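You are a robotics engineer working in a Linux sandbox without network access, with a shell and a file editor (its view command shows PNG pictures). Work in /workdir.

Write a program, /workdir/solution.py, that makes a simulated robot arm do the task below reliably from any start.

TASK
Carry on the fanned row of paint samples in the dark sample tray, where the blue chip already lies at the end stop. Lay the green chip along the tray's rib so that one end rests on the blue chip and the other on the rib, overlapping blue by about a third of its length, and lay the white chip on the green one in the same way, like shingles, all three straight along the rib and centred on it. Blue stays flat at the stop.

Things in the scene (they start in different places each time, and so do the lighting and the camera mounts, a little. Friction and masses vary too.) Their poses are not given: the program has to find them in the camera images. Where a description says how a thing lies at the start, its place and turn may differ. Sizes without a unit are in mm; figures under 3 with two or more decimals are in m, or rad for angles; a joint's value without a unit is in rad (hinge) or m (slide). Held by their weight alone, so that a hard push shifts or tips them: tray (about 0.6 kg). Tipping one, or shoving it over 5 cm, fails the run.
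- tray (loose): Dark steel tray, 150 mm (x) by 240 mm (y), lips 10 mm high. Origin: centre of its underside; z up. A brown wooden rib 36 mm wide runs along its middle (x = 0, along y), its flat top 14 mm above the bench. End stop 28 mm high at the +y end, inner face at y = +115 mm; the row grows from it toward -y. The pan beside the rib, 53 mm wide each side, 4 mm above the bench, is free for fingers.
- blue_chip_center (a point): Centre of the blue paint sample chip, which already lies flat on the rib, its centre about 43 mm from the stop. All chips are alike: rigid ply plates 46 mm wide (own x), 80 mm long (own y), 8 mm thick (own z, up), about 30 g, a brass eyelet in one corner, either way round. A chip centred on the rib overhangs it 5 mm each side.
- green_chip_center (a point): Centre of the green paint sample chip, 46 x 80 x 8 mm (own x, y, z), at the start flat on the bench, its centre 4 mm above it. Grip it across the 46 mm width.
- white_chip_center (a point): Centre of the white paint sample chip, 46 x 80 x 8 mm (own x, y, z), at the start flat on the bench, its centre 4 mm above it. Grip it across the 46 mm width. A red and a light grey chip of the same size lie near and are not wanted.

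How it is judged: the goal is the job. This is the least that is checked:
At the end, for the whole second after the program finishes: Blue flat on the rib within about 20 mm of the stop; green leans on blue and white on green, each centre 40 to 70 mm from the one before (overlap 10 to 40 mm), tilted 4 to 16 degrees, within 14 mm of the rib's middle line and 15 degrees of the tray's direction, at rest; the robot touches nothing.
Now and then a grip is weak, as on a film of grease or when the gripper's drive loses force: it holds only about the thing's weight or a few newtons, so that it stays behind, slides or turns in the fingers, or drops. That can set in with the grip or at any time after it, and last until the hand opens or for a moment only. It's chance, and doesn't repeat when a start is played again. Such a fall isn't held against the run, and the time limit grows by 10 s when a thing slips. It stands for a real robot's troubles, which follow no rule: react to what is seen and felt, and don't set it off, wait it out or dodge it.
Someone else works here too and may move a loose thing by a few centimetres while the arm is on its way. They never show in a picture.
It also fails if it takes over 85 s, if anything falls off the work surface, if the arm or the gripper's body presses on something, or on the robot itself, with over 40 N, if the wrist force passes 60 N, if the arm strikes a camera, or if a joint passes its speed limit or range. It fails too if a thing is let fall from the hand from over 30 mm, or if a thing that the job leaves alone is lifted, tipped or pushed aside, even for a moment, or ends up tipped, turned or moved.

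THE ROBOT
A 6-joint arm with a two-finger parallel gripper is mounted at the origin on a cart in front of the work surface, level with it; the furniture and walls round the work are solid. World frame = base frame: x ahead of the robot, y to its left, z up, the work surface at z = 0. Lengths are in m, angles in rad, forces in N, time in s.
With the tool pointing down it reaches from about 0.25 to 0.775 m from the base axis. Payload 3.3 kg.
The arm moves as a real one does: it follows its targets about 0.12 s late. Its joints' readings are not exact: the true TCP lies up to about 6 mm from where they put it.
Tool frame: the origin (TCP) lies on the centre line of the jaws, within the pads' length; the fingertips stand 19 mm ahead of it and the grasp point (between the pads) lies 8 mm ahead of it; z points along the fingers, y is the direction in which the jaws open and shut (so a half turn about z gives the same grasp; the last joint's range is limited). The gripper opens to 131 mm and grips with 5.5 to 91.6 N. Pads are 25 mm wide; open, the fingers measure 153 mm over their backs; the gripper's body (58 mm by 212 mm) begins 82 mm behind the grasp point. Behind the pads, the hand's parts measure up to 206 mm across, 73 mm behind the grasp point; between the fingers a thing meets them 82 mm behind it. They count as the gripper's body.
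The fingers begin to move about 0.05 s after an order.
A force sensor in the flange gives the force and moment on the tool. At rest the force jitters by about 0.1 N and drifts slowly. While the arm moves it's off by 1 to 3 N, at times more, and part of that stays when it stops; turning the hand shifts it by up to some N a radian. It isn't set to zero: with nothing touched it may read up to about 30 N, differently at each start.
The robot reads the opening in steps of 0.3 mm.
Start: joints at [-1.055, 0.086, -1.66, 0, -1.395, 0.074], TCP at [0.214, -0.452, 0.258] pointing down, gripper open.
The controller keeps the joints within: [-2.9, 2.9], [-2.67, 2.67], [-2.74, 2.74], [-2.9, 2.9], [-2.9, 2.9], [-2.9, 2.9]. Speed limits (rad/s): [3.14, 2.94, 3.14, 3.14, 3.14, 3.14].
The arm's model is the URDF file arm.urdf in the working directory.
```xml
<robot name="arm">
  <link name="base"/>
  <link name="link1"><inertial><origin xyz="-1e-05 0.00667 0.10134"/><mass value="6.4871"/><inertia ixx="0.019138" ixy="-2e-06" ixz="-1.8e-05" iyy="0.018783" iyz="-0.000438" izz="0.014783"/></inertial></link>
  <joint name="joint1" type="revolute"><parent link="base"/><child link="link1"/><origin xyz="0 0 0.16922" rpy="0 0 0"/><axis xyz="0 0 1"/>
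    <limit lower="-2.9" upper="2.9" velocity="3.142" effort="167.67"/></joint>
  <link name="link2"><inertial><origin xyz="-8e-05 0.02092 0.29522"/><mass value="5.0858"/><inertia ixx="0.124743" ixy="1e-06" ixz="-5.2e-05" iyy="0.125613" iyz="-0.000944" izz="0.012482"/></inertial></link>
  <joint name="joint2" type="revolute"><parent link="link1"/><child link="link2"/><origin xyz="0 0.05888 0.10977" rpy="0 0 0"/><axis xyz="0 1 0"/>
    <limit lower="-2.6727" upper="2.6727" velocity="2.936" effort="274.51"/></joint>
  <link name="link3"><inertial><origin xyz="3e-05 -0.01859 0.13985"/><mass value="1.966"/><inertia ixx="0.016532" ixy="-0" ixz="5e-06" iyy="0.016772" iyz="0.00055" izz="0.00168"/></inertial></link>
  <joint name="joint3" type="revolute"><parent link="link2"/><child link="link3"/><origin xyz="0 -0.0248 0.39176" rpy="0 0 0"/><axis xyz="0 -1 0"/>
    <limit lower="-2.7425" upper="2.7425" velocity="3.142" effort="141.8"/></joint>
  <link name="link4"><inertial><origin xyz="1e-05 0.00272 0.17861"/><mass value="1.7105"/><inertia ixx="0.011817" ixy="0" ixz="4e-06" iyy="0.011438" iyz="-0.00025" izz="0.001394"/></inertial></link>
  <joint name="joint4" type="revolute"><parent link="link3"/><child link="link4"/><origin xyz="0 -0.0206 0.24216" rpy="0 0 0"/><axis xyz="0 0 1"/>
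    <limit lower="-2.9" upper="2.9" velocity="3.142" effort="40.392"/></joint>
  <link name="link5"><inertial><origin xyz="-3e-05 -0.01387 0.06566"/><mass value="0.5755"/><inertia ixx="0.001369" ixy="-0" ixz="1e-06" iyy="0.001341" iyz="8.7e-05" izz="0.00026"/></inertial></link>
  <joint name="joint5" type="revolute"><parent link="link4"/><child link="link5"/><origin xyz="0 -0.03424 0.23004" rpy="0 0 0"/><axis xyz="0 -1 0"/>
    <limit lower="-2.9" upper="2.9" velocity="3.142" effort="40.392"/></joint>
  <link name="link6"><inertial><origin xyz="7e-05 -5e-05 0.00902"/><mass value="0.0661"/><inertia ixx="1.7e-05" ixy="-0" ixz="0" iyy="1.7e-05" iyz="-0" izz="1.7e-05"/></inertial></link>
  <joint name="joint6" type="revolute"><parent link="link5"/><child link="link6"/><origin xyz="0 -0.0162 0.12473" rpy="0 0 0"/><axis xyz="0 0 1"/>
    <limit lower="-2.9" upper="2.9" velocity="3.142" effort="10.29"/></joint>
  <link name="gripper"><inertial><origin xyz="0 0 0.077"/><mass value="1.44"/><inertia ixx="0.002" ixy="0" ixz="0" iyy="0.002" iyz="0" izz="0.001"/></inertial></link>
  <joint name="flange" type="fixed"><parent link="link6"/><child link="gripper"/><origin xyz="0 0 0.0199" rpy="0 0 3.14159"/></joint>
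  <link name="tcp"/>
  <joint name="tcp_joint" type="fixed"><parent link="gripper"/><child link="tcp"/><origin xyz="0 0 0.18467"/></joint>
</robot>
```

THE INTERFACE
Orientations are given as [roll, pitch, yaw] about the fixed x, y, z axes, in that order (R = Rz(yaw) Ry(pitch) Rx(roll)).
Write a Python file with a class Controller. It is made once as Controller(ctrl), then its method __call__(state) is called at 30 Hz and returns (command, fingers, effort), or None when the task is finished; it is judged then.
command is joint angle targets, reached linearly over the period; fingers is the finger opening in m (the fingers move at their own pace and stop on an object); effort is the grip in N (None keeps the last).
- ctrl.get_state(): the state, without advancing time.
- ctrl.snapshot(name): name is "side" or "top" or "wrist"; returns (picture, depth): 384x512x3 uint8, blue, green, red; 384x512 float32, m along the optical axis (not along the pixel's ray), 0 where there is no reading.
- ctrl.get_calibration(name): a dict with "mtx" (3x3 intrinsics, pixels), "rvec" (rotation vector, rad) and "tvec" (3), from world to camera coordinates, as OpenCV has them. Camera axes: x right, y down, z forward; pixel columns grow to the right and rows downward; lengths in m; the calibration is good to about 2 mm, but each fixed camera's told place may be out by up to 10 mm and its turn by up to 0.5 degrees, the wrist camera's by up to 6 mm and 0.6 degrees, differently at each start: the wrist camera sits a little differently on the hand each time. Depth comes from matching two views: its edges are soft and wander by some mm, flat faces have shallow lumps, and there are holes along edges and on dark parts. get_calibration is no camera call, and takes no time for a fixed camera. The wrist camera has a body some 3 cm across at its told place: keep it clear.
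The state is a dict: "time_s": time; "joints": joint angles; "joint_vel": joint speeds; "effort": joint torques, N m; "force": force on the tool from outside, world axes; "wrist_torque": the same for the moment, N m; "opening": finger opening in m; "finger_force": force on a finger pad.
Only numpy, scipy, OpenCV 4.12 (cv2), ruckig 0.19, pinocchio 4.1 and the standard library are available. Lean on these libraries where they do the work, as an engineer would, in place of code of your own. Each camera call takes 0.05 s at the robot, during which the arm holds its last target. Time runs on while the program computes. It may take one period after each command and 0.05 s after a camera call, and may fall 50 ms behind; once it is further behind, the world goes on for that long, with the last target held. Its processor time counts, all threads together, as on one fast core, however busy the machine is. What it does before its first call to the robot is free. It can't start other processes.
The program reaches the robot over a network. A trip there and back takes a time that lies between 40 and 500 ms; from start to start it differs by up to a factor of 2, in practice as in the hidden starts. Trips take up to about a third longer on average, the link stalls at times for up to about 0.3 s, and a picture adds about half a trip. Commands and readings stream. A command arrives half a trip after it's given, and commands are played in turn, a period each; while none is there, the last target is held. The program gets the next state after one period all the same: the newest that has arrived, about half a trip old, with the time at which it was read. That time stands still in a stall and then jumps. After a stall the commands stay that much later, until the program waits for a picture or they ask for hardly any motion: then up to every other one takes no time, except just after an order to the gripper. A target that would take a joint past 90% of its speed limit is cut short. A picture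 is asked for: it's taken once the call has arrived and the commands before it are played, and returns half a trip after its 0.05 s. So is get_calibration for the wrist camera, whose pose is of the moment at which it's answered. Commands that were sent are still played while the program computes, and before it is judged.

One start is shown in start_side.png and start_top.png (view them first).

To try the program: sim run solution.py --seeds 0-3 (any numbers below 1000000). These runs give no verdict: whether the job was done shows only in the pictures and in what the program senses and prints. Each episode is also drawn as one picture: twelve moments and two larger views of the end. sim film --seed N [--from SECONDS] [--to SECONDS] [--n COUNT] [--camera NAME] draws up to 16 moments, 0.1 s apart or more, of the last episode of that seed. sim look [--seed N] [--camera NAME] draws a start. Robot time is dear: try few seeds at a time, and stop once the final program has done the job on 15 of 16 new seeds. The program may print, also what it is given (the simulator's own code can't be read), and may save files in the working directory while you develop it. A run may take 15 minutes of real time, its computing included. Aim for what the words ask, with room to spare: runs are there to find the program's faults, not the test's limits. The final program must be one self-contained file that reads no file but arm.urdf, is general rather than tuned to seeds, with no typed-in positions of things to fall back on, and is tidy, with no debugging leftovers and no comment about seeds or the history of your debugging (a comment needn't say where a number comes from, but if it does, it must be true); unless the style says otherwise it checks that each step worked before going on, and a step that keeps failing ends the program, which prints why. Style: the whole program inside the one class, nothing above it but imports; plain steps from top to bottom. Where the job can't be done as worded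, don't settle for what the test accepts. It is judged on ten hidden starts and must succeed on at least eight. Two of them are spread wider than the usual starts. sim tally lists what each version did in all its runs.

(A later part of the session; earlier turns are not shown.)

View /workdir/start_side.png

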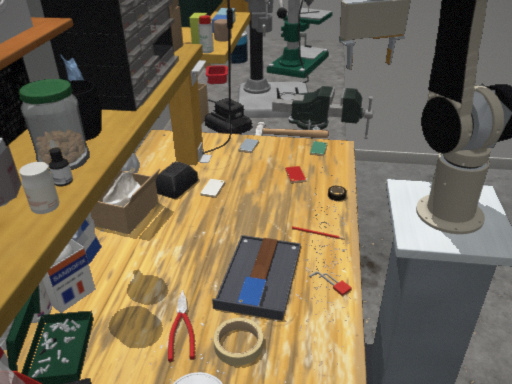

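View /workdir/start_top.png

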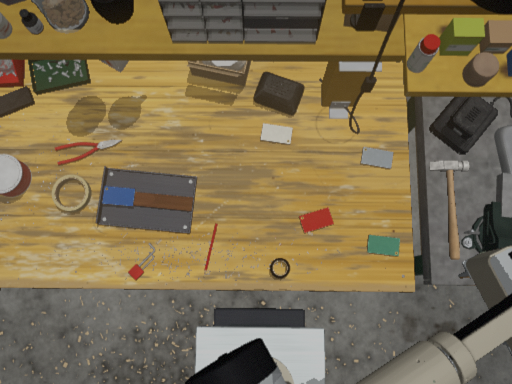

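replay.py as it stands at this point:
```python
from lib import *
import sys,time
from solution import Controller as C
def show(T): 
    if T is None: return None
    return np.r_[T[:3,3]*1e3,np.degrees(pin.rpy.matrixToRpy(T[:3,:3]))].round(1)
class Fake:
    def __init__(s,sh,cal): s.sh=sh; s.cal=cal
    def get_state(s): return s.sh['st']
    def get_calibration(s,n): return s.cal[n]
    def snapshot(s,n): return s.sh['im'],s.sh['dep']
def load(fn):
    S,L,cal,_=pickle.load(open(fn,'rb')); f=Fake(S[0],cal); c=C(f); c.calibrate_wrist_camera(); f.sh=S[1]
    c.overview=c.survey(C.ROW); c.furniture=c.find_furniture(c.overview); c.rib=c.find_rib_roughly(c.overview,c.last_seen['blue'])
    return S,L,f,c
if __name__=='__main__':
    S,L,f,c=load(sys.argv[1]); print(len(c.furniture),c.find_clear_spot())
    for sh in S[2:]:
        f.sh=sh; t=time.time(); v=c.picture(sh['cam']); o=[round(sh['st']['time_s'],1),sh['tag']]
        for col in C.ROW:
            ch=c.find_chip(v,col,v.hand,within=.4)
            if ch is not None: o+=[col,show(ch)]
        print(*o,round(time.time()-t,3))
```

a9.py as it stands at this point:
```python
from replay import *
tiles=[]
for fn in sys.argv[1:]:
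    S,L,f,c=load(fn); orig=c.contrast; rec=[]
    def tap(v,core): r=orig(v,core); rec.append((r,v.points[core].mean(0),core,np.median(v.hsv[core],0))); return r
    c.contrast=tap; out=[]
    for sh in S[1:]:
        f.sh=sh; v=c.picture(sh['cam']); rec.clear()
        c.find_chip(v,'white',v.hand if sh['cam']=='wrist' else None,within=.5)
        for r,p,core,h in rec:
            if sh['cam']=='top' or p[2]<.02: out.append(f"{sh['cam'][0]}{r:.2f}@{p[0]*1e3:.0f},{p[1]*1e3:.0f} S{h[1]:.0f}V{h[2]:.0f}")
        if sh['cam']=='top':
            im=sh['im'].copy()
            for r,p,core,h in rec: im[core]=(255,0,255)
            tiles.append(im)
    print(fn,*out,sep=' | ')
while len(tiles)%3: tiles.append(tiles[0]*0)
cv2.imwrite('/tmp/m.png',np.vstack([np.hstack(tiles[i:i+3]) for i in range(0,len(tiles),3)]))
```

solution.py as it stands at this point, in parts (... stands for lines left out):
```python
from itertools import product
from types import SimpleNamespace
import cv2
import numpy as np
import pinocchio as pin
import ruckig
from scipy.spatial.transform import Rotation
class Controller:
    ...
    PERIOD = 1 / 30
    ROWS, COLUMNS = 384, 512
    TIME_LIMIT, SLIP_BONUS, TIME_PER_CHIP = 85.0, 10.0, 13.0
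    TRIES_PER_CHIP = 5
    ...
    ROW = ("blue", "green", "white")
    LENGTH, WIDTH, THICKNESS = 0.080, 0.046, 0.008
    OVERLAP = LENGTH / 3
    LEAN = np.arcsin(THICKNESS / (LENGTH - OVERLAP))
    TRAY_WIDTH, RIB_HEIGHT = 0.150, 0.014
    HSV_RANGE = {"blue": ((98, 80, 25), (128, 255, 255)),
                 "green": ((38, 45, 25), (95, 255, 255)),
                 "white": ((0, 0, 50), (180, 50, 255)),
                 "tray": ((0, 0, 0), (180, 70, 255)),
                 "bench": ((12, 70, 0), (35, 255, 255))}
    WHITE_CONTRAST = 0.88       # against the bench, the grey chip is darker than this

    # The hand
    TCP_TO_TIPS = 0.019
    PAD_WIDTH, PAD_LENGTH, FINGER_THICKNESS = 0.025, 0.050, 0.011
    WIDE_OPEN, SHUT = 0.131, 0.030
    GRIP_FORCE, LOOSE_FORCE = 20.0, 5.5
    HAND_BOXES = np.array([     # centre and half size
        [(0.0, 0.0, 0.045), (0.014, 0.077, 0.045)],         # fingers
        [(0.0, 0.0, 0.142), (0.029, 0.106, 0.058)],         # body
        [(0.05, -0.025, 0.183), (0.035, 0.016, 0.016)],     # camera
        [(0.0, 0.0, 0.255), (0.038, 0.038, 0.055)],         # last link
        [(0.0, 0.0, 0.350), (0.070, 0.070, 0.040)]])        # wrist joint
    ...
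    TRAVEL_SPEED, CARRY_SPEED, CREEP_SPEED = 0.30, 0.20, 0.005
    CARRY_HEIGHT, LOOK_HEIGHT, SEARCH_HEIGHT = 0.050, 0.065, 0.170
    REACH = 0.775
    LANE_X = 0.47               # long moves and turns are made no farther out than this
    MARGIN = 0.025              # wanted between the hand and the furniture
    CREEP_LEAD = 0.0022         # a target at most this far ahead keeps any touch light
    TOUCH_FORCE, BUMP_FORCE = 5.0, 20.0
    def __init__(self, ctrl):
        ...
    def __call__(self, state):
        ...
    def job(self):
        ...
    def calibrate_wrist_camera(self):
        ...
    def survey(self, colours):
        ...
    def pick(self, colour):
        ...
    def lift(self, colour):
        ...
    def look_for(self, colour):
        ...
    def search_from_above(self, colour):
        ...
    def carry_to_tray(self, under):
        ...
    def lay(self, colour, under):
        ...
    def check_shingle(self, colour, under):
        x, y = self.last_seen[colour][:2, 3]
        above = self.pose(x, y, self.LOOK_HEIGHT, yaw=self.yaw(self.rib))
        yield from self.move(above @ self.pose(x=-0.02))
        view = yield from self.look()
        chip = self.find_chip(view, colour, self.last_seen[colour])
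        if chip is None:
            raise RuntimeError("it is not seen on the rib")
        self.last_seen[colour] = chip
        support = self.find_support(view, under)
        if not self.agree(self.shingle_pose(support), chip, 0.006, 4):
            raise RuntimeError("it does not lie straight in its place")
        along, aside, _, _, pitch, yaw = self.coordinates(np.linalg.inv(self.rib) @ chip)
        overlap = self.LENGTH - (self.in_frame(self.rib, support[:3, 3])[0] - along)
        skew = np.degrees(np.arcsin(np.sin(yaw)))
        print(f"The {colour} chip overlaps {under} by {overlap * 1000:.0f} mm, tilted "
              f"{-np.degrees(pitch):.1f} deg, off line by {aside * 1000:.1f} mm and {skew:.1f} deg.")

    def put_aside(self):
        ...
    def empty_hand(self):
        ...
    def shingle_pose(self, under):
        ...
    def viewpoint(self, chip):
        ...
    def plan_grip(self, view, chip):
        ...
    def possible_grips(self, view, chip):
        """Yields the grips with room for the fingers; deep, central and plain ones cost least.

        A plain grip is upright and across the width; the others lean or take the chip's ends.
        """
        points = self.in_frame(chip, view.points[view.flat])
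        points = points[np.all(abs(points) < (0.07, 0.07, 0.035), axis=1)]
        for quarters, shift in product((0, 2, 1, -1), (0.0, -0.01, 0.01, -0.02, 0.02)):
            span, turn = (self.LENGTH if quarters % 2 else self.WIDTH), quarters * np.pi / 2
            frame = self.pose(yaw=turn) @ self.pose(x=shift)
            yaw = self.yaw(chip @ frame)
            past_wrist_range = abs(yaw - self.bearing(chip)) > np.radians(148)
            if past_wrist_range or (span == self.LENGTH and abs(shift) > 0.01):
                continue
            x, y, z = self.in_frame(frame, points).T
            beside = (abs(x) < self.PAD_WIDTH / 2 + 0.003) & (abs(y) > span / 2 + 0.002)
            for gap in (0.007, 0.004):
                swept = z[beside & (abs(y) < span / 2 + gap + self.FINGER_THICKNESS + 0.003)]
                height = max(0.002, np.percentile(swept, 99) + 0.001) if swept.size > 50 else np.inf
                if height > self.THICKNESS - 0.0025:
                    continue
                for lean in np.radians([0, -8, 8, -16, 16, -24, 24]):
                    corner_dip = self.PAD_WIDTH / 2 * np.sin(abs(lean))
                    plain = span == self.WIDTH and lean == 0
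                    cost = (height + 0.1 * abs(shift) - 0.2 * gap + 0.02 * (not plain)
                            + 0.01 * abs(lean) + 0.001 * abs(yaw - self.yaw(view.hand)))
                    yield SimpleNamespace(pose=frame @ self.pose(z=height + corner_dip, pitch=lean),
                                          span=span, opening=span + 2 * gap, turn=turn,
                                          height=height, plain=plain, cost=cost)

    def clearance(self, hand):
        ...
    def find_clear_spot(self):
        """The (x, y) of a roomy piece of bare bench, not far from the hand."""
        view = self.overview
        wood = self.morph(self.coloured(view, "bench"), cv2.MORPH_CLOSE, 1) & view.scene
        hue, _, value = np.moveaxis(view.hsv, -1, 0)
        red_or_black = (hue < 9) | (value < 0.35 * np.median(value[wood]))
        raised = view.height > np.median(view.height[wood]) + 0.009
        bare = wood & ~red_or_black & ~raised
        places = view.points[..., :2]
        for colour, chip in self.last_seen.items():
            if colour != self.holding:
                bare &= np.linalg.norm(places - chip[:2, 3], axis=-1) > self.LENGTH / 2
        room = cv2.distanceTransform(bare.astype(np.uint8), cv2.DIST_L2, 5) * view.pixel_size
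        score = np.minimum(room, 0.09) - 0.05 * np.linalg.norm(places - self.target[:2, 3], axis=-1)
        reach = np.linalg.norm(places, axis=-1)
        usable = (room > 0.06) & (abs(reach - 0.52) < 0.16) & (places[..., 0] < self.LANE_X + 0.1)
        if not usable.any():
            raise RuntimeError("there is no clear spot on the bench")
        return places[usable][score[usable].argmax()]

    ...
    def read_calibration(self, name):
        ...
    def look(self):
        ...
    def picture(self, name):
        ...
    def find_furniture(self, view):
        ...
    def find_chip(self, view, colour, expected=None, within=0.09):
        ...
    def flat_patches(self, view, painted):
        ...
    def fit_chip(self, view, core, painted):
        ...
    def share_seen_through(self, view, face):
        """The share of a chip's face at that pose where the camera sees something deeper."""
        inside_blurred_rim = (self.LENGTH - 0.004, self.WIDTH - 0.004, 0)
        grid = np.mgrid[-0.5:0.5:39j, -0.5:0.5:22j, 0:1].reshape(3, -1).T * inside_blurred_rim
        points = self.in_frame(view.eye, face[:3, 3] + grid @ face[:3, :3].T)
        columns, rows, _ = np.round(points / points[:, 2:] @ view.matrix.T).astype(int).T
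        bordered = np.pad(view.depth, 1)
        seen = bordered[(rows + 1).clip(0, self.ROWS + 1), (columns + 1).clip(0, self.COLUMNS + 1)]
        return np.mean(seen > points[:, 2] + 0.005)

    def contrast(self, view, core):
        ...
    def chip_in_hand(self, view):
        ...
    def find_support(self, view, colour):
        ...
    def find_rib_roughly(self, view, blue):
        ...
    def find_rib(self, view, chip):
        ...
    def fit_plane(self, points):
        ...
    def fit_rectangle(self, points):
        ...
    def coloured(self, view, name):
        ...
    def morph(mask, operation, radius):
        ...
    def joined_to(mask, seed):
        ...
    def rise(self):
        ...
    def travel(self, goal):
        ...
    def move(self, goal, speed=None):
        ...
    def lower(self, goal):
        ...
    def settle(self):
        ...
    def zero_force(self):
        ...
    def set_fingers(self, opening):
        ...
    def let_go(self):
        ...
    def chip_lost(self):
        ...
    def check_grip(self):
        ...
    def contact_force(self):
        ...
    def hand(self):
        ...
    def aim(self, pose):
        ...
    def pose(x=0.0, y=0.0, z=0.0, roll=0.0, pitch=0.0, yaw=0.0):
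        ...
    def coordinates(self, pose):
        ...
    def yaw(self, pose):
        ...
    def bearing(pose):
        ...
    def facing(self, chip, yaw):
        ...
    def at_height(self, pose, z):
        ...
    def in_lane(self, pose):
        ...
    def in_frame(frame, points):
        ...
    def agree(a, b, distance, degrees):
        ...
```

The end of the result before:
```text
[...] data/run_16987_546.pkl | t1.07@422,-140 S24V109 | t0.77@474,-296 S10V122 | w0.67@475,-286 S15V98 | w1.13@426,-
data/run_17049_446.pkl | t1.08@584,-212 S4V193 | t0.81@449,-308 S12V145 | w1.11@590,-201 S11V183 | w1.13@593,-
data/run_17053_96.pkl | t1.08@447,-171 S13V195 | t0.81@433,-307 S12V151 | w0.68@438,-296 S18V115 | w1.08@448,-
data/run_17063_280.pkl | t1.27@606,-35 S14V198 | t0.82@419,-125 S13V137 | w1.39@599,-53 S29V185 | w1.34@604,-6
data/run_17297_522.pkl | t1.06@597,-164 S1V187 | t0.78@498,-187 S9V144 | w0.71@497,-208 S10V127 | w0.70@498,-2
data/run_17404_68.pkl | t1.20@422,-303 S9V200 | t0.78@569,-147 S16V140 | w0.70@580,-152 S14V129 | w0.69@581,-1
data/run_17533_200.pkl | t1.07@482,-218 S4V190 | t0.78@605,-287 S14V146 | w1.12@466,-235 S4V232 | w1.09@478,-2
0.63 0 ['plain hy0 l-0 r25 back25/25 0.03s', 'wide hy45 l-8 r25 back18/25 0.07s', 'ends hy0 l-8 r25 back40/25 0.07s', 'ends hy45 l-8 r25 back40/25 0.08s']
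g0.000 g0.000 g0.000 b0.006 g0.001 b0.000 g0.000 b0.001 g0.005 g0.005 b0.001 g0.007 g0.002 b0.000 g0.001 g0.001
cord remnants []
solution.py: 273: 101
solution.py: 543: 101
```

```bash
cd /workdir; python3 - <<'E'
s=open('/workdir/solution.py').read()
def rep(a,b):
    global s
    assert s.count(a)==1,a
    s=s.replace(a,b)
rep("np.radians(148)","np.radians(144)")
rep("""        print(f"The {colour} chip overlaps {under} by {overlap * 1000:.0f} mm, tilted "
              f"{-np.degrees(pitch):.1f} deg, off line by {aside * 1000:.1f} mm and {skew:.1f} deg.")
""","""        print(f"The {colour} chip overlaps {under} by {overlap * 1000:.0f} mm, "
              f"tilted {-np.degrees(pitch):.1f} deg, "
              f"off the rib's line by {aside * 1000:.1f} mm and {skew:.1f} deg.")
""")
rep("""        along, aside, _, _, pitch, yaw = self.coordinates(np.linalg.inv(self.rib) @ chip)
        overlap = self.LENGTH - (self.in_frame(self.rib, support[:3, 3])[0] - along)
        skew = np.degrees(np.arcsin(np.sin(yaw)))
""","""        along, aside, _ = self.in_frame(self.rib, chip[:3, 3])
        overlap = self.LENGTH - (self.in_frame(self.rib, support[:3, 3])[0] - along)
        _, skew, tilt = np.degrees(np.arcsin(chip[:3, 0] @ self.rib[:3, :3].clip(-1, 1)).real)
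""".replace("np.arcsin(chip[:3, 0] @ self.rib[:3, :3].clip(-1, 1)).real","np.arcsin(chip[:3, 0] @ self.rib[:3, 1:3])").replace("_, skew, tilt","skew, tilt"))
rep("{-np.degrees(pitch):.1f}","{tilt:.1f}")
rep("""        grid = np.mgrid[-0.5:0.5:39j""","""        grid = np.mgrid[-0.5:0.5:39j""")
rep("""        columns, rows, _ = np.round(points / points[:, 2:] @ view.matrix.T).astype(int).T
""","""        columns, rows, _ = np.round((points / points[:, 2:]) @ view.matrix.T).astype(int).T
""")
rep("""        \"\"\"Waits until the readings show the arm at rest on its target, or held short of it.\"\"\"""","""        \"\"\"Waits, for a moment at most, until the readings show the arm at rest on its target.\"\"\"""")
rep("""(abs(reach - 0.52) < 0.16) & (places[..., 0] < self.LANE_X + 0.1)
""","""(reach > 0.36) & (reach < 0.68)
        usable &= places[..., 0] < self.LANE_X + 0.1
""")
open('/workdir/solution.py','w').write(s)
E
awk 'length>100{print FNR": "$0}' solution.py; sed -n 85,305p solution.py
```

```text
545:         """The held chip's pose in the hand's frame; between the jaws it can neither roll nor yaw."""
        self.laid = 1               # how many chips of the row are in place
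        self.deadline = self.TIME_LIMIT
        self.steps = self.job()

    def __call__(self, state):
        self.state = state
        try:
            next(self.steps)
        except StopIteration:
            return None
        except RuntimeError as fault:
            print(f"Stopped: {fault}.")
            return None
        return self.joints, self.fingers, self.effort

    # ------------------------------------------------------------------ the job

    def job(self):
        self.calibrate_wrist_camera()
        self.overview = self.survey(self.ROW)
        self.furniture = self.find_furniture(self.overview)
        self.rib = self.find_rib_roughly(self.overview, self.last_seen["blue"])
        self.last_seen["blue"] = self.at_height(self.rib, self.RIB_HEIGHT)

        failures = dict.fromkeys(self.ROW, 0)
        while self.laid < len(self.ROW):
            under, colour = self.ROW[self.laid - 1:self.laid + 1]
            try:
                yield from self.pick(colour)
                yield from self.carry_to_tray(under)
                yield from self.lay(colour, under)
                yield from self.check_shingle(colour, under)
                self.laid += 1
            except RuntimeError as fault:
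                print(f"{self.state['time_s']:.1f} s, {colour} chip: {fault}.")
                failures[colour] += 1
                yield from self.empty_hand()
                if failures[colour] == self.TRIES_PER_CHIP:
                    raise RuntimeError(f"the {colour} chip failed {failures[colour]} times")
                if self.state["time_s"] + self.TIME_PER_CHIP > self.deadline:
                    raise RuntimeError(f"no time is left to try the {colour} chip again")
        print("The row is laid.")

    def calibrate_wrist_camera(self):
        """Shifts the camera's told place until it shows the finger pads where they are."""
        view = self.picture("wrist")
        x, y, z = np.moveaxis(self.in_frame(view.hand, view.points), -1, 0)
        fingers = (abs(x) < 0.025) & (abs(y) < 0.085) & (z > 0.012) & (z < 0.066)
        orange = view.hsv[..., 1] > 130
        errors = []
        for side in (1, -1):
            pad = fingers & orange & (side * y > 0.05)
            if pad.sum() < 100:
                raise RuntimeError("the wrist camera does not show the finger pads")
            errors.append([np.percentile(x[pad], 95) - self.PAD_WIDTH / 2,
                           np.median(y[pad]) - side * self.state["opening"] / 2,
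                           np.percentile(z[pad], 95) - self.PAD_LENGTH])
        self.wrist_mount[:3, 3] -= np.mean(errors, axis=0)

    def survey(self, colours):
        """Finds those chips roughly with the top camera, and returns its picture."""
        for _ in range(3):
            view = self.picture("top")
            found = {colour: self.find_chip(view, colour) for colour in colours}
            missing = [colour for colour in colours if found[colour] is None]
            if not missing:
                self.last_seen.update(found)
                return view
        raise RuntimeError(f"the top camera shows no {missing[0]} chip")

    def pick(self, colour):
        """Grips and lifts the chip; one that is hemmed in is first moved to a clear spot."""
        yield from self.lift(colour)
        if not self.grip.plain:
            print(f"The {colour} chip is hemmed in, so it goes to a clear spot first.")
            yield from self.put_aside()
            yield from self.lift(colour)
            if not self.grip.plain:
                raise RuntimeError("it still cannot be gripped across its width")
        self.chip_in_hand((yield from self.look()))

    def lift(self, colour):
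        for _ in range(4):
            view, chip = yield from self.look_for(colour)
            grip = self.plan_grip(view, chip)
            hover = self.pose(z=self.THICKNESS + 0.004 - grip.height) @ grip.pose
            self.fingers = grip.opening
            yield from self.travel(self.at_height(chip @ hover, self.CARRY_HEIGHT))
            yield from self.move(chip @ hover)

            # Look again from just above the chip, in case it has been moved meanwhile.
            again = self.find_chip((yield from self.look()), colour, chip)
            if again is not None:
                self.last_seen[colour] = again
                if self.agree(chip, again, 0.005, 5):
                    break
        else:
            raise RuntimeError("it does not stay where it was seen")

        yield from self.move(again @ hover)
        if not (yield from self.lower(again @ grip.pose)):
            raise RuntimeError("the fingers met something on the way down")
        yield from self.set_fingers(self.SHUT)
        if abs(self.state["opening"] - grip.span) > 0.004:
            raise RuntimeError("the fingers did not close on it")
        self.holding, self.grip = colour, grip
        yield from self.rise()

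    def look_for(self, colour):
        """Ends with the wrist camera close over the chip; returns the view and the chip."""
        misses = 0
        for _ in range(5):
            expected = self.last_seen[colour]
            self.fingers = self.WIDE_OPEN
            yield from self.travel(self.viewpoint(expected))
            view = yield from self.look()
            chip = self.find_chip(view, colour, expected)
            if chip is not None:
                self.last_seen[colour] = chip
                if self.agree(self.at_height(expected, chip[2, 3]), chip, 0.035, 45):
                    return view, chip
                continue
            misses += 1
            if misses == 1:
                yield from self.search_from_above(colour)
            else:
                yield from self.travel(self.parked)
                yield from self.settle()
                self.survey([colour])
        raise RuntimeError("the wrist camera does not find it")

    def search_from_above(self, colour):
        x, y = self.last_seen[colour][:2, 3]
        low = self.in_lane(self.pose(x - 0.04, y, self.LOOK_HEIGHT))
        yield from self.travel(low)
        yield from self.move(self.at_height(low, self.SEARCH_HEIGHT))
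        chip = self.find_chip((yield from self.look()), colour, self.last_seen[colour], within=0.3)
        if chip is not None:
            self.last_seen[colour] = chip
        yield from self.move(low)

    def carry_to_tray(self, under):
        """Brings the chip in along the rib and stops short, with the chip under it in view."""
        place = self.shingle_pose(self.last_seen[under])
        entry, *stops = [self.at_height(place @ self.pose(x=-back), self.CARRY_HEIGHT)
                         for back in (0.17, 0.05, 0.025, 0.0)]
        over_rib = abs(self.in_frame(self.rib, self.target[:3, 3])[1]) < 0.025
        if not over_rib and self.clearance(entry) == self.MARGIN:
            yield from self.travel(entry)
        yield from self.travel(max(stops, key=self.clearance))

    def lay(self, colour, under):
        # Line the chip up a little above its place until a fresh look asks for no change.
        for _ in range(5):
            view = yield from self.look()
            held = self.chip_in_hand(view)
            goal = self.shingle_pose(self.find_support(view, under)) @ np.linalg.inv(held)
            hover = self.pose(z=0.010) @ goal
            if self.agree(view.hand, hover, 0.003, 2):
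                break
            if not self.agree(view.hand, hover, 0.010, 10):
                yield from self.travel(self.at_height(hover, self.CARRY_HEIGHT))
            yield from self.move(hover)
        else:
            raise RuntimeError("it could not be lined up over the rib")

        yield from self.move(self.pose(z=0.005) @ goal)
        if not (yield from self.lower(self.pose(z=0.0005) @ goal)):
            raise RuntimeError("it met something above its place")
        self.last_seen[colour] = goal @ held
        yield from self.let_go()

    def check_shingle(self, colour, under):
        x, y = self.last_seen[colour][:2, 3]
        above = self.pose(x, y, self.LOOK_HEIGHT, yaw=self.yaw(self.rib))
        yield from self.move(above @ self.pose(x=-0.02))
        view = yield from self.look()
        chip = self.find_chip(view, colour, self.last_seen[colour])
        if chip is None:
            raise RuntimeError("it is not seen on the rib")
        self.last_seen[colour] = chip
        support = self.find_support(view, under)
        if not self.agree(self.shingle_pose(support), chip, 0.006, 4):
            raise RuntimeError("it does not lie straight in its place")
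        along, aside, _ = self.in_frame(self.rib, chip[:3, 3])
        overlap = self.LENGTH - (self.in_frame(self.rib, support[:3, 3])[0] - along)
        skew, tilt = np.degrees(np.arcsin(chip[:3, 0] @ self.rib[:3, 1:3]))
        print(f"The {colour} chip overlaps {under} by {overlap * 1000:.0f} mm, "
              f"tilted {tilt:.1f} deg, "
              f"off the rib's line by {aside * 1000:.1f} mm and {skew:.1f} deg.")

    def put_aside(self):
        """Sets the held chip down on bare bench, with the hand turned the way the rib runs."""
        x, y = self.find_clear_spot()
        spot = self.pose(x, y, self.bench_height, yaw=self.yaw(self.rib) - self.grip.turn)
        goal = spot @ self.grip.pose
        yield from self.travel(self.at_height(goal, self.CARRY_HEIGHT))
        yield from self.zero_force()
        self.effort = self.LOOSE_FORCE      # lets a crooked chip turn flat on the bench
        yield from self.move(self.pose(z=0.007) @ goal, speed=0.04)
        yield from self.lower(self.pose(z=0.001) @ goal)
        self.last_seen[self.holding] = spot
        yield from self.let_go()
        yield from self.rise()

    def empty_hand(self):
        """After a fault: leaves the hand open, empty and raised."""
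        if self.holding:
            try:
                yield from self.put_aside()
            except RuntimeError as fault:
                if self.holding:
                    raise
                print(f"While putting it aside: {fault}.")
        if self.fingers == self.SHUT and self.state["opening"] > self.SHUT + 0.003:
            yield from self.let_go()
        yield from self.rise()

    # ------------------------------------------------------------------ planning

    def shingle_pose(self, under):
```

```bash
cd /workdir; python3 - <<'E'
s=open('/workdir/solution.py').read()
def rep(a,b):
    global s
    assert s.count(a)==1,a
    s=s.replace(a,b)
rep("The held chip's pose in the hand's frame; between the jaws it can neither roll nor yaw.","The held chip's pose in the hand's frame; between the jaws it cannot roll or yaw.")
rep("""            self.fingers = self.WIDE_OPEN
            yield from self.travel(self.viewpoint""","""            yield from self.rise()
            self.fingers = self.WIDE_OPEN
            yield from self.travel(self.viewpoint""")
rep("""first.")
            yield from self.put_aside()""","""first.")
            yield from self.put_aside(self.GRIP_FORCE)""")
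rep("def put_aside(self):","def put_aside(self, effort):")
rep("self.effort = self.LOOSE_FORCE      # lets a crooked chip turn flat on the bench","self.effort = effort")
rep("""                yield from self.put_aside()
""","""                yield from self.put_aside(self.LOOSE_FORCE)     # lets a crooked chip turn flat
""")
open('/workdir/solution.py','w').write(s)
E
python3 -m pyflakes solution.py 2>/dev/null; sim run solution.py --seeds 200-203
```

```text
seed 200: ran (37.68 s, 0.09 s of it while the program computed)
  peaks (forces smoothed over 0.04 s; joint_speed as a share of its limit): {'wrist_N': 3.47, 'joint_speed': 0.47}
  printed:
    The green chip overlaps blue by 26 mm, tilted 8.8 deg, off the rib's line by 0.7 mm and -0.4 deg.
    The white chip overlaps green by 26 mm, tilted 8.7 deg, off the rib's line by -0.1 mm and 0.7 deg.
    The row is laid.
seed 201: ran (40.68 s, 0.14 s of it while the program computed)
  peaks (forces smoothed over 0.04 s; joint_speed as a share of its limit): {'wrist_N': 3.11, 'joint_speed': 0.48}
  printed:
    The green chip overlaps blue by 27 mm, tilted 8.7 deg, off the rib's line by 0.6 mm and 0.5 deg.
    The white chip overlaps green by 26 mm, tilted 8.7 deg, off the rib's line by 0.5 mm and -0.9 deg.
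    The row is laid.
seed 202: ran (40.23 s, 0.25 s of it while the program computed)
  peaks (forces smoothed over 0.04 s; joint_speed as a share of its limit): {'wrist_N': 2.3, 'joint_speed': 0.47}
  printed:
    The green chip overlaps blue by 27 mm, tilted 8.8 deg, off the rib's line by 0.0 mm and -0.2 deg.
    The white chip overlaps green by 25 mm, tilted 8.6 deg, off the rib's line by 0.2 mm and -0.4 deg.
    The row is laid.
seed 203: ran (66.92 s, 0.17 s of it while the program computed)
  peaks (forces smoothed over 0.04 s; joint_speed as a share of its limit): {'wrist_N': 2.3, 'joint_speed': 0.53}; upsets: ['green_chip was moved 23 mm at 2.6 s']
  printed:
    The green chip overlaps blue by 26 mm, tilted 8.8 deg, off the rib's line by 1.1 mm and -0.9 deg.
    The white chip is hemmed in, so it goes to a clear spot first.
    47.5 s, white chip: it slipped out of the fingers.
    The white chip overlaps green by 25 mm, tilted 8.7 deg, off the rib's line by 1.0 mm and 0.2 deg.
    The row is laid.
seed 200 drawn, picture: /workdir/pics/film_18_200.png
seed 201 drawn, picture: /workdir/pics/film_18_201.png
seed 202 drawn, picture: /workdir/pics/film_18_202.png
seed 203 drawn, picture: /workdir/pics/film_18_203.png
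4 run
```

View /workdir/pics/film_18_203.png

```bash
cd /workdir; sim run solution.py --seeds 204-207
```

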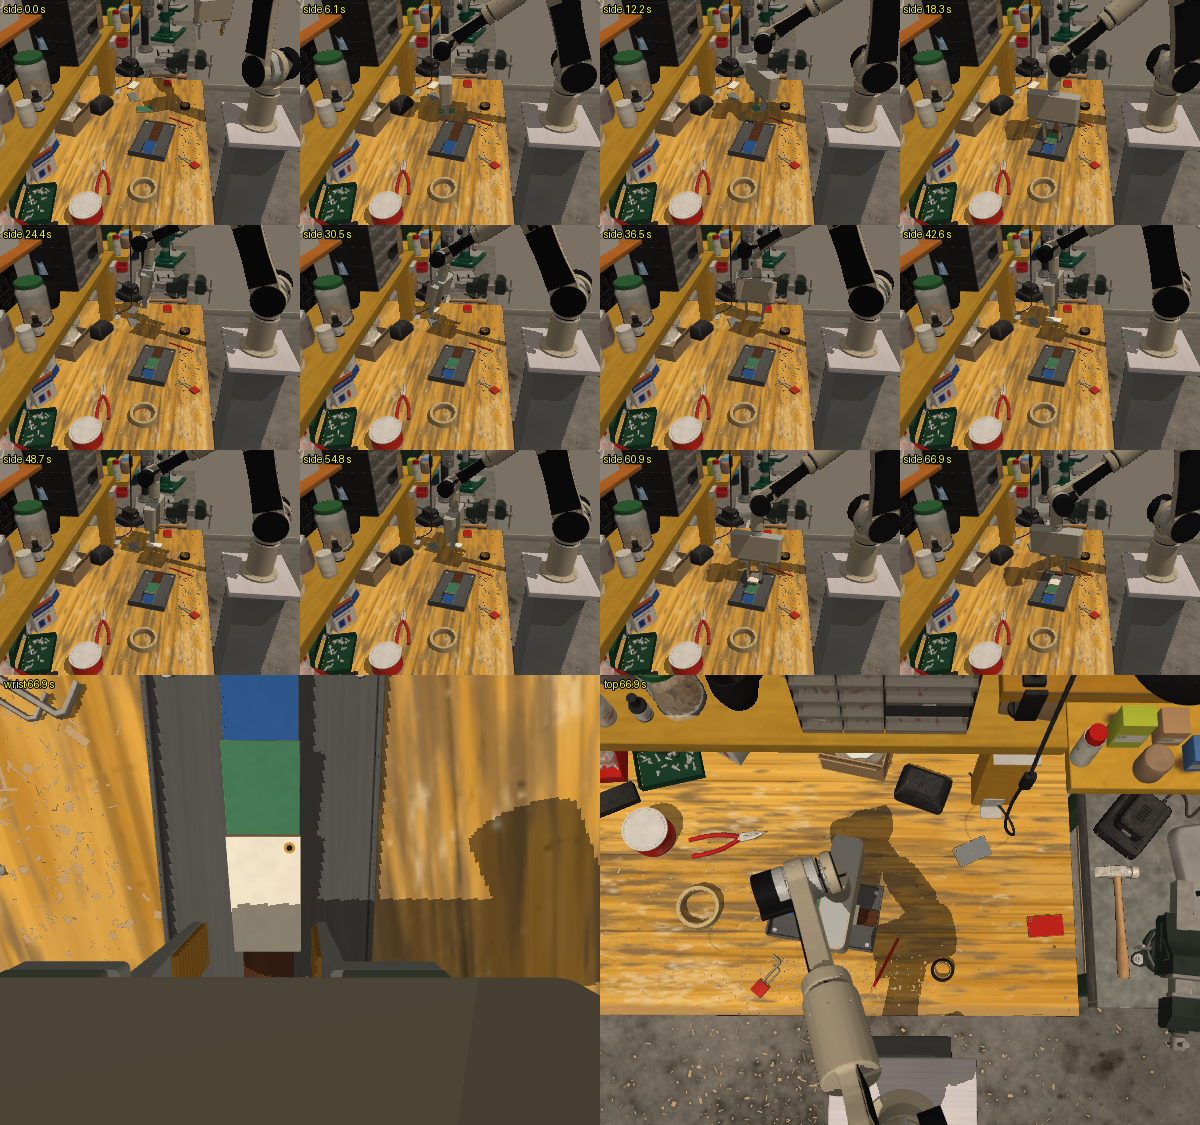

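```text
seed 204: ran (38.58 s, 0.06 s of it while the program computed)
  peaks (forces smoothed over 0.04 s; joint_speed as a share of its limit): {'wrist_N': 2.22, 'joint_speed': 0.37}
  printed:
    The green chip overlaps blue by 27 mm, tilted 8.7 deg, off the rib's line by 0.6 mm and 0.4 deg.
    The white chip overlaps green by 26 mm, tilted 8.6 deg, off the rib's line by 0.3 mm and -0.4 deg.
    The row is laid.
seed 205: ran (36.14 s, 0.1 s of it while the program computed)
  peaks (forces smoothed over 0.04 s; joint_speed as a share of its limit): {'wrist_N': 2.28, 'joint_speed': 0.31}; upsets: ['green_chip was moved 21 mm at 2.7 s']
  printed:
    The green chip overlaps blue by 27 mm, tilted 8.6 deg, off the rib's line by -0.3 mm and -0.1 deg.
    The white chip overlaps green by 26 mm, tilted 8.5 deg, off the rib's line by -0.5 mm and -0.8 deg.
    The row is laid.
seed 206: ran (37.05 s, 0.15 s of it while the program computed)
  peaks (forces smoothed over 0.04 s; joint_speed as a share of its limit): {'wrist_N': 2.43, 'joint_speed': 0.46}; upsets: ['green_chip was moved 22 mm at 1.8 s']
  printed:
    The green chip overlaps blue by 27 mm, tilted 8.9 deg, off the rib's line by 0.2 mm and -0.1 deg.
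    The white chip overlaps green by 24 mm, tilted 8.6 deg, off the rib's line by -0.4 mm and -0.1 deg.
    The row is laid.
seed 207: ran (40.03 s, 0.17 s of it while the program computed)
  peaks (forces smoothed over 0.04 s; joint_speed as a share of its limit): {'wrist_N': 2.26, 'joint_speed': 0.46}; upsets: ['green_chip was moved 16 mm at 1.5 s']
  printed:
    The green chip overlaps blue by 26 mm, tilted 8.8 deg, off the rib's line by 0.1 mm and -0.5 deg.
    The white chip overlaps green by 25 mm, tilted 8.7 deg, off the rib's line by -0.5 mm and -1.4 deg.
    The row is laid.
seed 204 drawn, picture: /workdir/pics/film_22_204.png
seed 205 drawn, picture: /workdir/pics/film_22_205.png
seed 206 drawn, picture: /workdir/pics/film_22_206.png
seed 207 drawn, picture: /workdir/pics/film_22_207.png
4 run
```

```bash
cd /workdir; python3 - <<'E'
import cv2,glob,numpy as np,pickle
for f in sorted(glob.glob('pics/film_*')):
    im=cv2.imread(f); h=cv2.cvtColor(im[675:,:600],cv2.COLOR_BGR2HSV)
    print(f,'white',np.percentile(h[190:250,245:285,1],[10,90]),'green',np.median(h[90:130,245:280].reshape(-1,3),0),'pan',np.median(h[90:200,320:360].reshape(-1,3),0))
for f in sorted(glob.glob('data/run_*')):
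    S=pickle.load(open(f,'rb'))[0]; h=cv2.cvtColor(S[-1]['im'],cv2.COLOR_BGR2HSV)
    print(f,np.percentile(h[160:215,210:245,1],[10,90,99.5]),'pan',np.percentile(h[80:170,275:305,1],[50,99]), 'bench S',np.percentile(h[:230,360:,1],[.5,2,10]))
E
```

```text
pics/film_11_100.png white [38. 40.] green [ 69. 112. 117.] pan [30. 18. 85.]
pics/film_11_101.png white [26. 27.] green [ 74. 116.  68.] pan [105.   6.  43.]
pics/film_11_102.png white [30. 32.] green [ 72. 120. 102.] pan [75.  7. 69.]
pics/film_12_103.png white [19. 21.] green [ 74. 117. 157.] pan [103.  18.  98.]
pics/film_13_104.png white [23. 25.] green [ 73. 119. 116.] pan [120.  18.  80.]
pics/film_14_105.png white [17. 20.] green [ 73. 114. 113.] pan [105.   6.  90.]
pics/film_18_200.png white [23. 25.] green [ 74. 112.  85.] pan [150.   7. 110.]
pics/film_18_201.png white [ 8. 10.] green [ 73. 118. 104.] pan [113.  15.  74.]
pics/film_18_202.png white [14. 16.] green [ 73. 121.  61.] pan [113.  16.  48.]
pics/film_18_203.png white [45. 47.] green [ 69. 111. 121.] pan [18. 27. 86.]
pics/film_22_204.png white [10. 12.] green [ 73. 120. 113.] pan [102.  13.  81.]
pics/film_22_205.png white [20. 23.] green [ 73. 117. 111.] pan [140.  14.  69.]
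pics/film_22_206.png white [34. 39.] green [ 69. 107.  55.] pan [15. 11. 88.]
pics/film_22_207.png white [23. 29.] green [ 74. 114.  66.] pan [120.   3.  54.]
pics/film_3_12.png white [113. 116.] green [107. 182. 102.] pan [110.  18.  96.]
pics/film_4_20.png white [ 15. 160.] green [ 19. 156.  83.] pan [ 19. 164. 163.]
pics/film_5_37.png white [ 6. 24.] green [ 74. 115. 144.] pan [120.  15.  97.]
pics/film_6_20.png white [130. 154.] green [ 18. 136. 118.] pan [45.  8. 67.]
pics/film_7_4.png white [31. 35.] green [ 71. 109. 165.] pan [50. 11. 93.]
pics/film_8_20.png white [25. 27.] green [ 74. 115.  42.] pan [45.  8. 65.]
data/run_15958_786.pkl [ 5. 23. 25.] pan [20. 28.] bench S [ 90. 107. 138.]
data/run_16758_97.pkl [21. 26. 28.] pan [13. 19.] bench S [ 18.   36.  128.9]
data/run_16987_546.pkl [18. 21. 22.] pan [10. 21.] bench S [ 99. 107. 136.]
data/run_17049_446.pkl [28. 31. 32.] pan [14. 22.] bench S [106. 122. 141.]
data/run_17053_96.pkl [14. 22. 24.] pan [16. 31.] bench S [107. 127. 139.]
data/run_17063_280.pkl [28. 30. 32.] pan [11. 18.] bench S [116. 132. 147.]
data/run_17297_522.pkl [20. 23. 25.] pan [19. 27.] bench S [111. 123. 132.]
data/run_17404_68.pkl [14. 19. 21.] pan [19. 29.] bench S [115. 128. 141.]
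data/run_17533_200.pkl [10. 18. 20.] pan [12.   17.01] bench S [ 82.  94. 130.]
```

```bash
cd /workdir; sed -i 's/"white": ((0, 0, 50), (180, 50, 255))/"white": ((0, 0, 50), (180, 65, 255))/' solution.py
cat > a11.py <<'E'
from replay import *
import glob
def paint(c,f,sh,T,bgr):
    f.sh=sh; v=c.picture(sh['cam']); z=T[2,3]+.008
    d=(z-v.eye[2,3])/v.rays[...,2]; Q=c.in_frame(T,v.eye[:3,3]+v.rays*d[...,None])
    m=(abs(Q[...,0])<.04)&(abs(Q[...,1])<.023); im=sh['im'].copy(); dep=sh['dep'].copy()
    a=(m*np.clip((v.hsv[...,2]-35.)/70,0,1))[...,None]; im=(im*(1-a)+a*np.array(bgr)).astype('u1')
    if sh['cam']=='wrist': k=m&(dep>d); dep[k]=d[k]
    f.sh=dict(sh,im=im,dep=dep); return c.picture(sh['cam'])
rng=np.random.default_rng(1)
for cam in('top','wrist'):
  for col,bgr in(('green',(95,125,70)),('white',(200,205,205))):
    n=0;bad=[];err=[]
    for fn in sorted(glob.glob('data/run_*'))[:6]:
        S,L,f,c=load(fn)
        if cam=='top':
            sh=dict(S[1]); f.sh=sh; v=c.picture('top'); im=sh['im'].copy()
            im[np.linalg.norm(v.points[...,:2]-c.last_seen[col][:2,3],axis=-1)<.052]=(70,150,190); sh['im']=im
            keep=[p for p in c.last_seen.values()]
        elif '15958' in fn: sh=S[2]
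        else: continue
        for k in range(10 if cam=='top' else 40):
            T=c.pose(rng.uniform(.61,.645),rng.uniform(-.28,-.2),.0025,yaw=rng.uniform(0,3.14))
            if cam=='wrist': T=c.pose(rng.uniform(.635,.645),rng.uniform(-.27,-.22),.003,yaw=rng.uniform(1,2.1))
            v=paint(c,f,sh,T,bgr); r=c.find_chip(v,col,None if cam=='top' else T,within=.04); n+=1
            if r is None or np.linalg.norm(r[:2,3]-T[:2,3])>.03: bad.append((fn[9:14],*show(T)[[0,1,5]].tolist(),r is None))
            else: err.append([np.linalg.norm(r[:2,3]-T[:2,3])*1e3,abs(np.degrees(np.arcsin(np.sin(c.yaw(r)-c.yaw(T)))))])
    print(cam,col,n,len(bad),np.percentile(err,[50,90,100],axis=0).T.round(1).tolist(),bad[:6])
    cv2.imwrite(f'/tmp/{cam}{col}.png',f.sh['im'])
E
python3 a11.py; python3 a6.py | tail -1; python3 a9.py data/run_*.pkl | cut -c1-110
```

```text
top green 60 0 [[0.8, 1.0, 1.3], [0.1, 0.4, 1.1]] []
top white 60 24 [[3.5, 6.6, 8.3], [0.2, 2.8, 10.2]] [('15958', 636.2, -244.6, 37.7, True), ('15958', 631.2, -215.5, 113.4, True), ('15958', 623.6, -216.7, 108.9, True), ('16758', 611.2, -265.1, 121.4, True), ('16758', 635.1, -257.9, 24.1, True), ('16758', 639.6, -204.9, 4.1, True)]
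wrist green 40 0 [[0.0, 0.1, 0.1], [0.0, 0.0, 0.1]] []
wrist white 40 0 [[0.0, 0.1, 0.2], [0.0, 0.0, 0.1]] []
0.63 0 ['plain hy0 l-0 r25 back25/25 0.03s', 'wide hy45 l-8 r25 back18/25 0.07s', 'ends hy0 l-8 r25 back40/25 0.06s', 'ends hy45 l-8 r25 back40/25 0.08s']
data/run_15958_786.pkl | t1.05@327,-326 S3V172 | t0.82@445,-170 S9V138 | w1.10@322,-331 S22V134 | w0.72@435,-1
data/run_16758_97.pkl | t0.83@416,-161 S10V149 | t1.02@528,-225 S8V183 | w1.09@542,-234 S13V171 | w1.16@537,-2
data/run_16987_546.pkl | t1.07@422,-140 S25V109 | t0.77@473,-296 S10V122 | w0.67@476,-286 S15V98 | w1.13@426,-
data/run_17049_446.pkl | t1.07@584,-212 S4V193 | t0.81@449,-308 S12V145 | w1.11@590,-201 S11V183 | w1.13@593,-
data/run_17053_96.pkl | t1.08@448,-170 S13V195 | t0.81@433,-306 S12V151 | w0.68@438,-296 S18V115 | w1.08@448,-
data/run_17063_280.pkl | t1.27@606,-35 S14V198 | t0.82@419,-125 S13V137 | w1.39@599,-53 S29V185 | w1.36@593,-5
data/run_17297_522.pkl | t0.78@499,-186 S9V144 | t1.06@597,-164 S1V187 | w0.71@497,-208 S10V127 | w0.70@498,-2
data/run_17404_68.pkl | t1.20@423,-302 S9V200 | t0.77@569,-146 S16V140 | w0.70@580,-152 S14V129 | w0.69@581,-1
data/run_17533_200.pkl | t1.07@482,-218 S4V190 | t0.77@606,-287 S14V145 | w1.12@466,-235 S4V232 | w1.09@478,-2
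Traceback (most recent call last):
  File "/workdir/a6.py", line 21, in <module>
    im=cv2.imread(fn); f.sh=dict(im=im,dep=flat,st=S[0]['st']); c.overview=c.survey(C.ROW); c.holding='green'; c.target=c.last_seen['green']; im=im.copy()
                                                                           ~~~~~~~~^^^^^^^
  File "/workdir/solution.py", line 153, in survey
    raise RuntimeError(f"the top camera shows no {missing[0]} chip")
RuntimeError: the top camera shows no white chip
```

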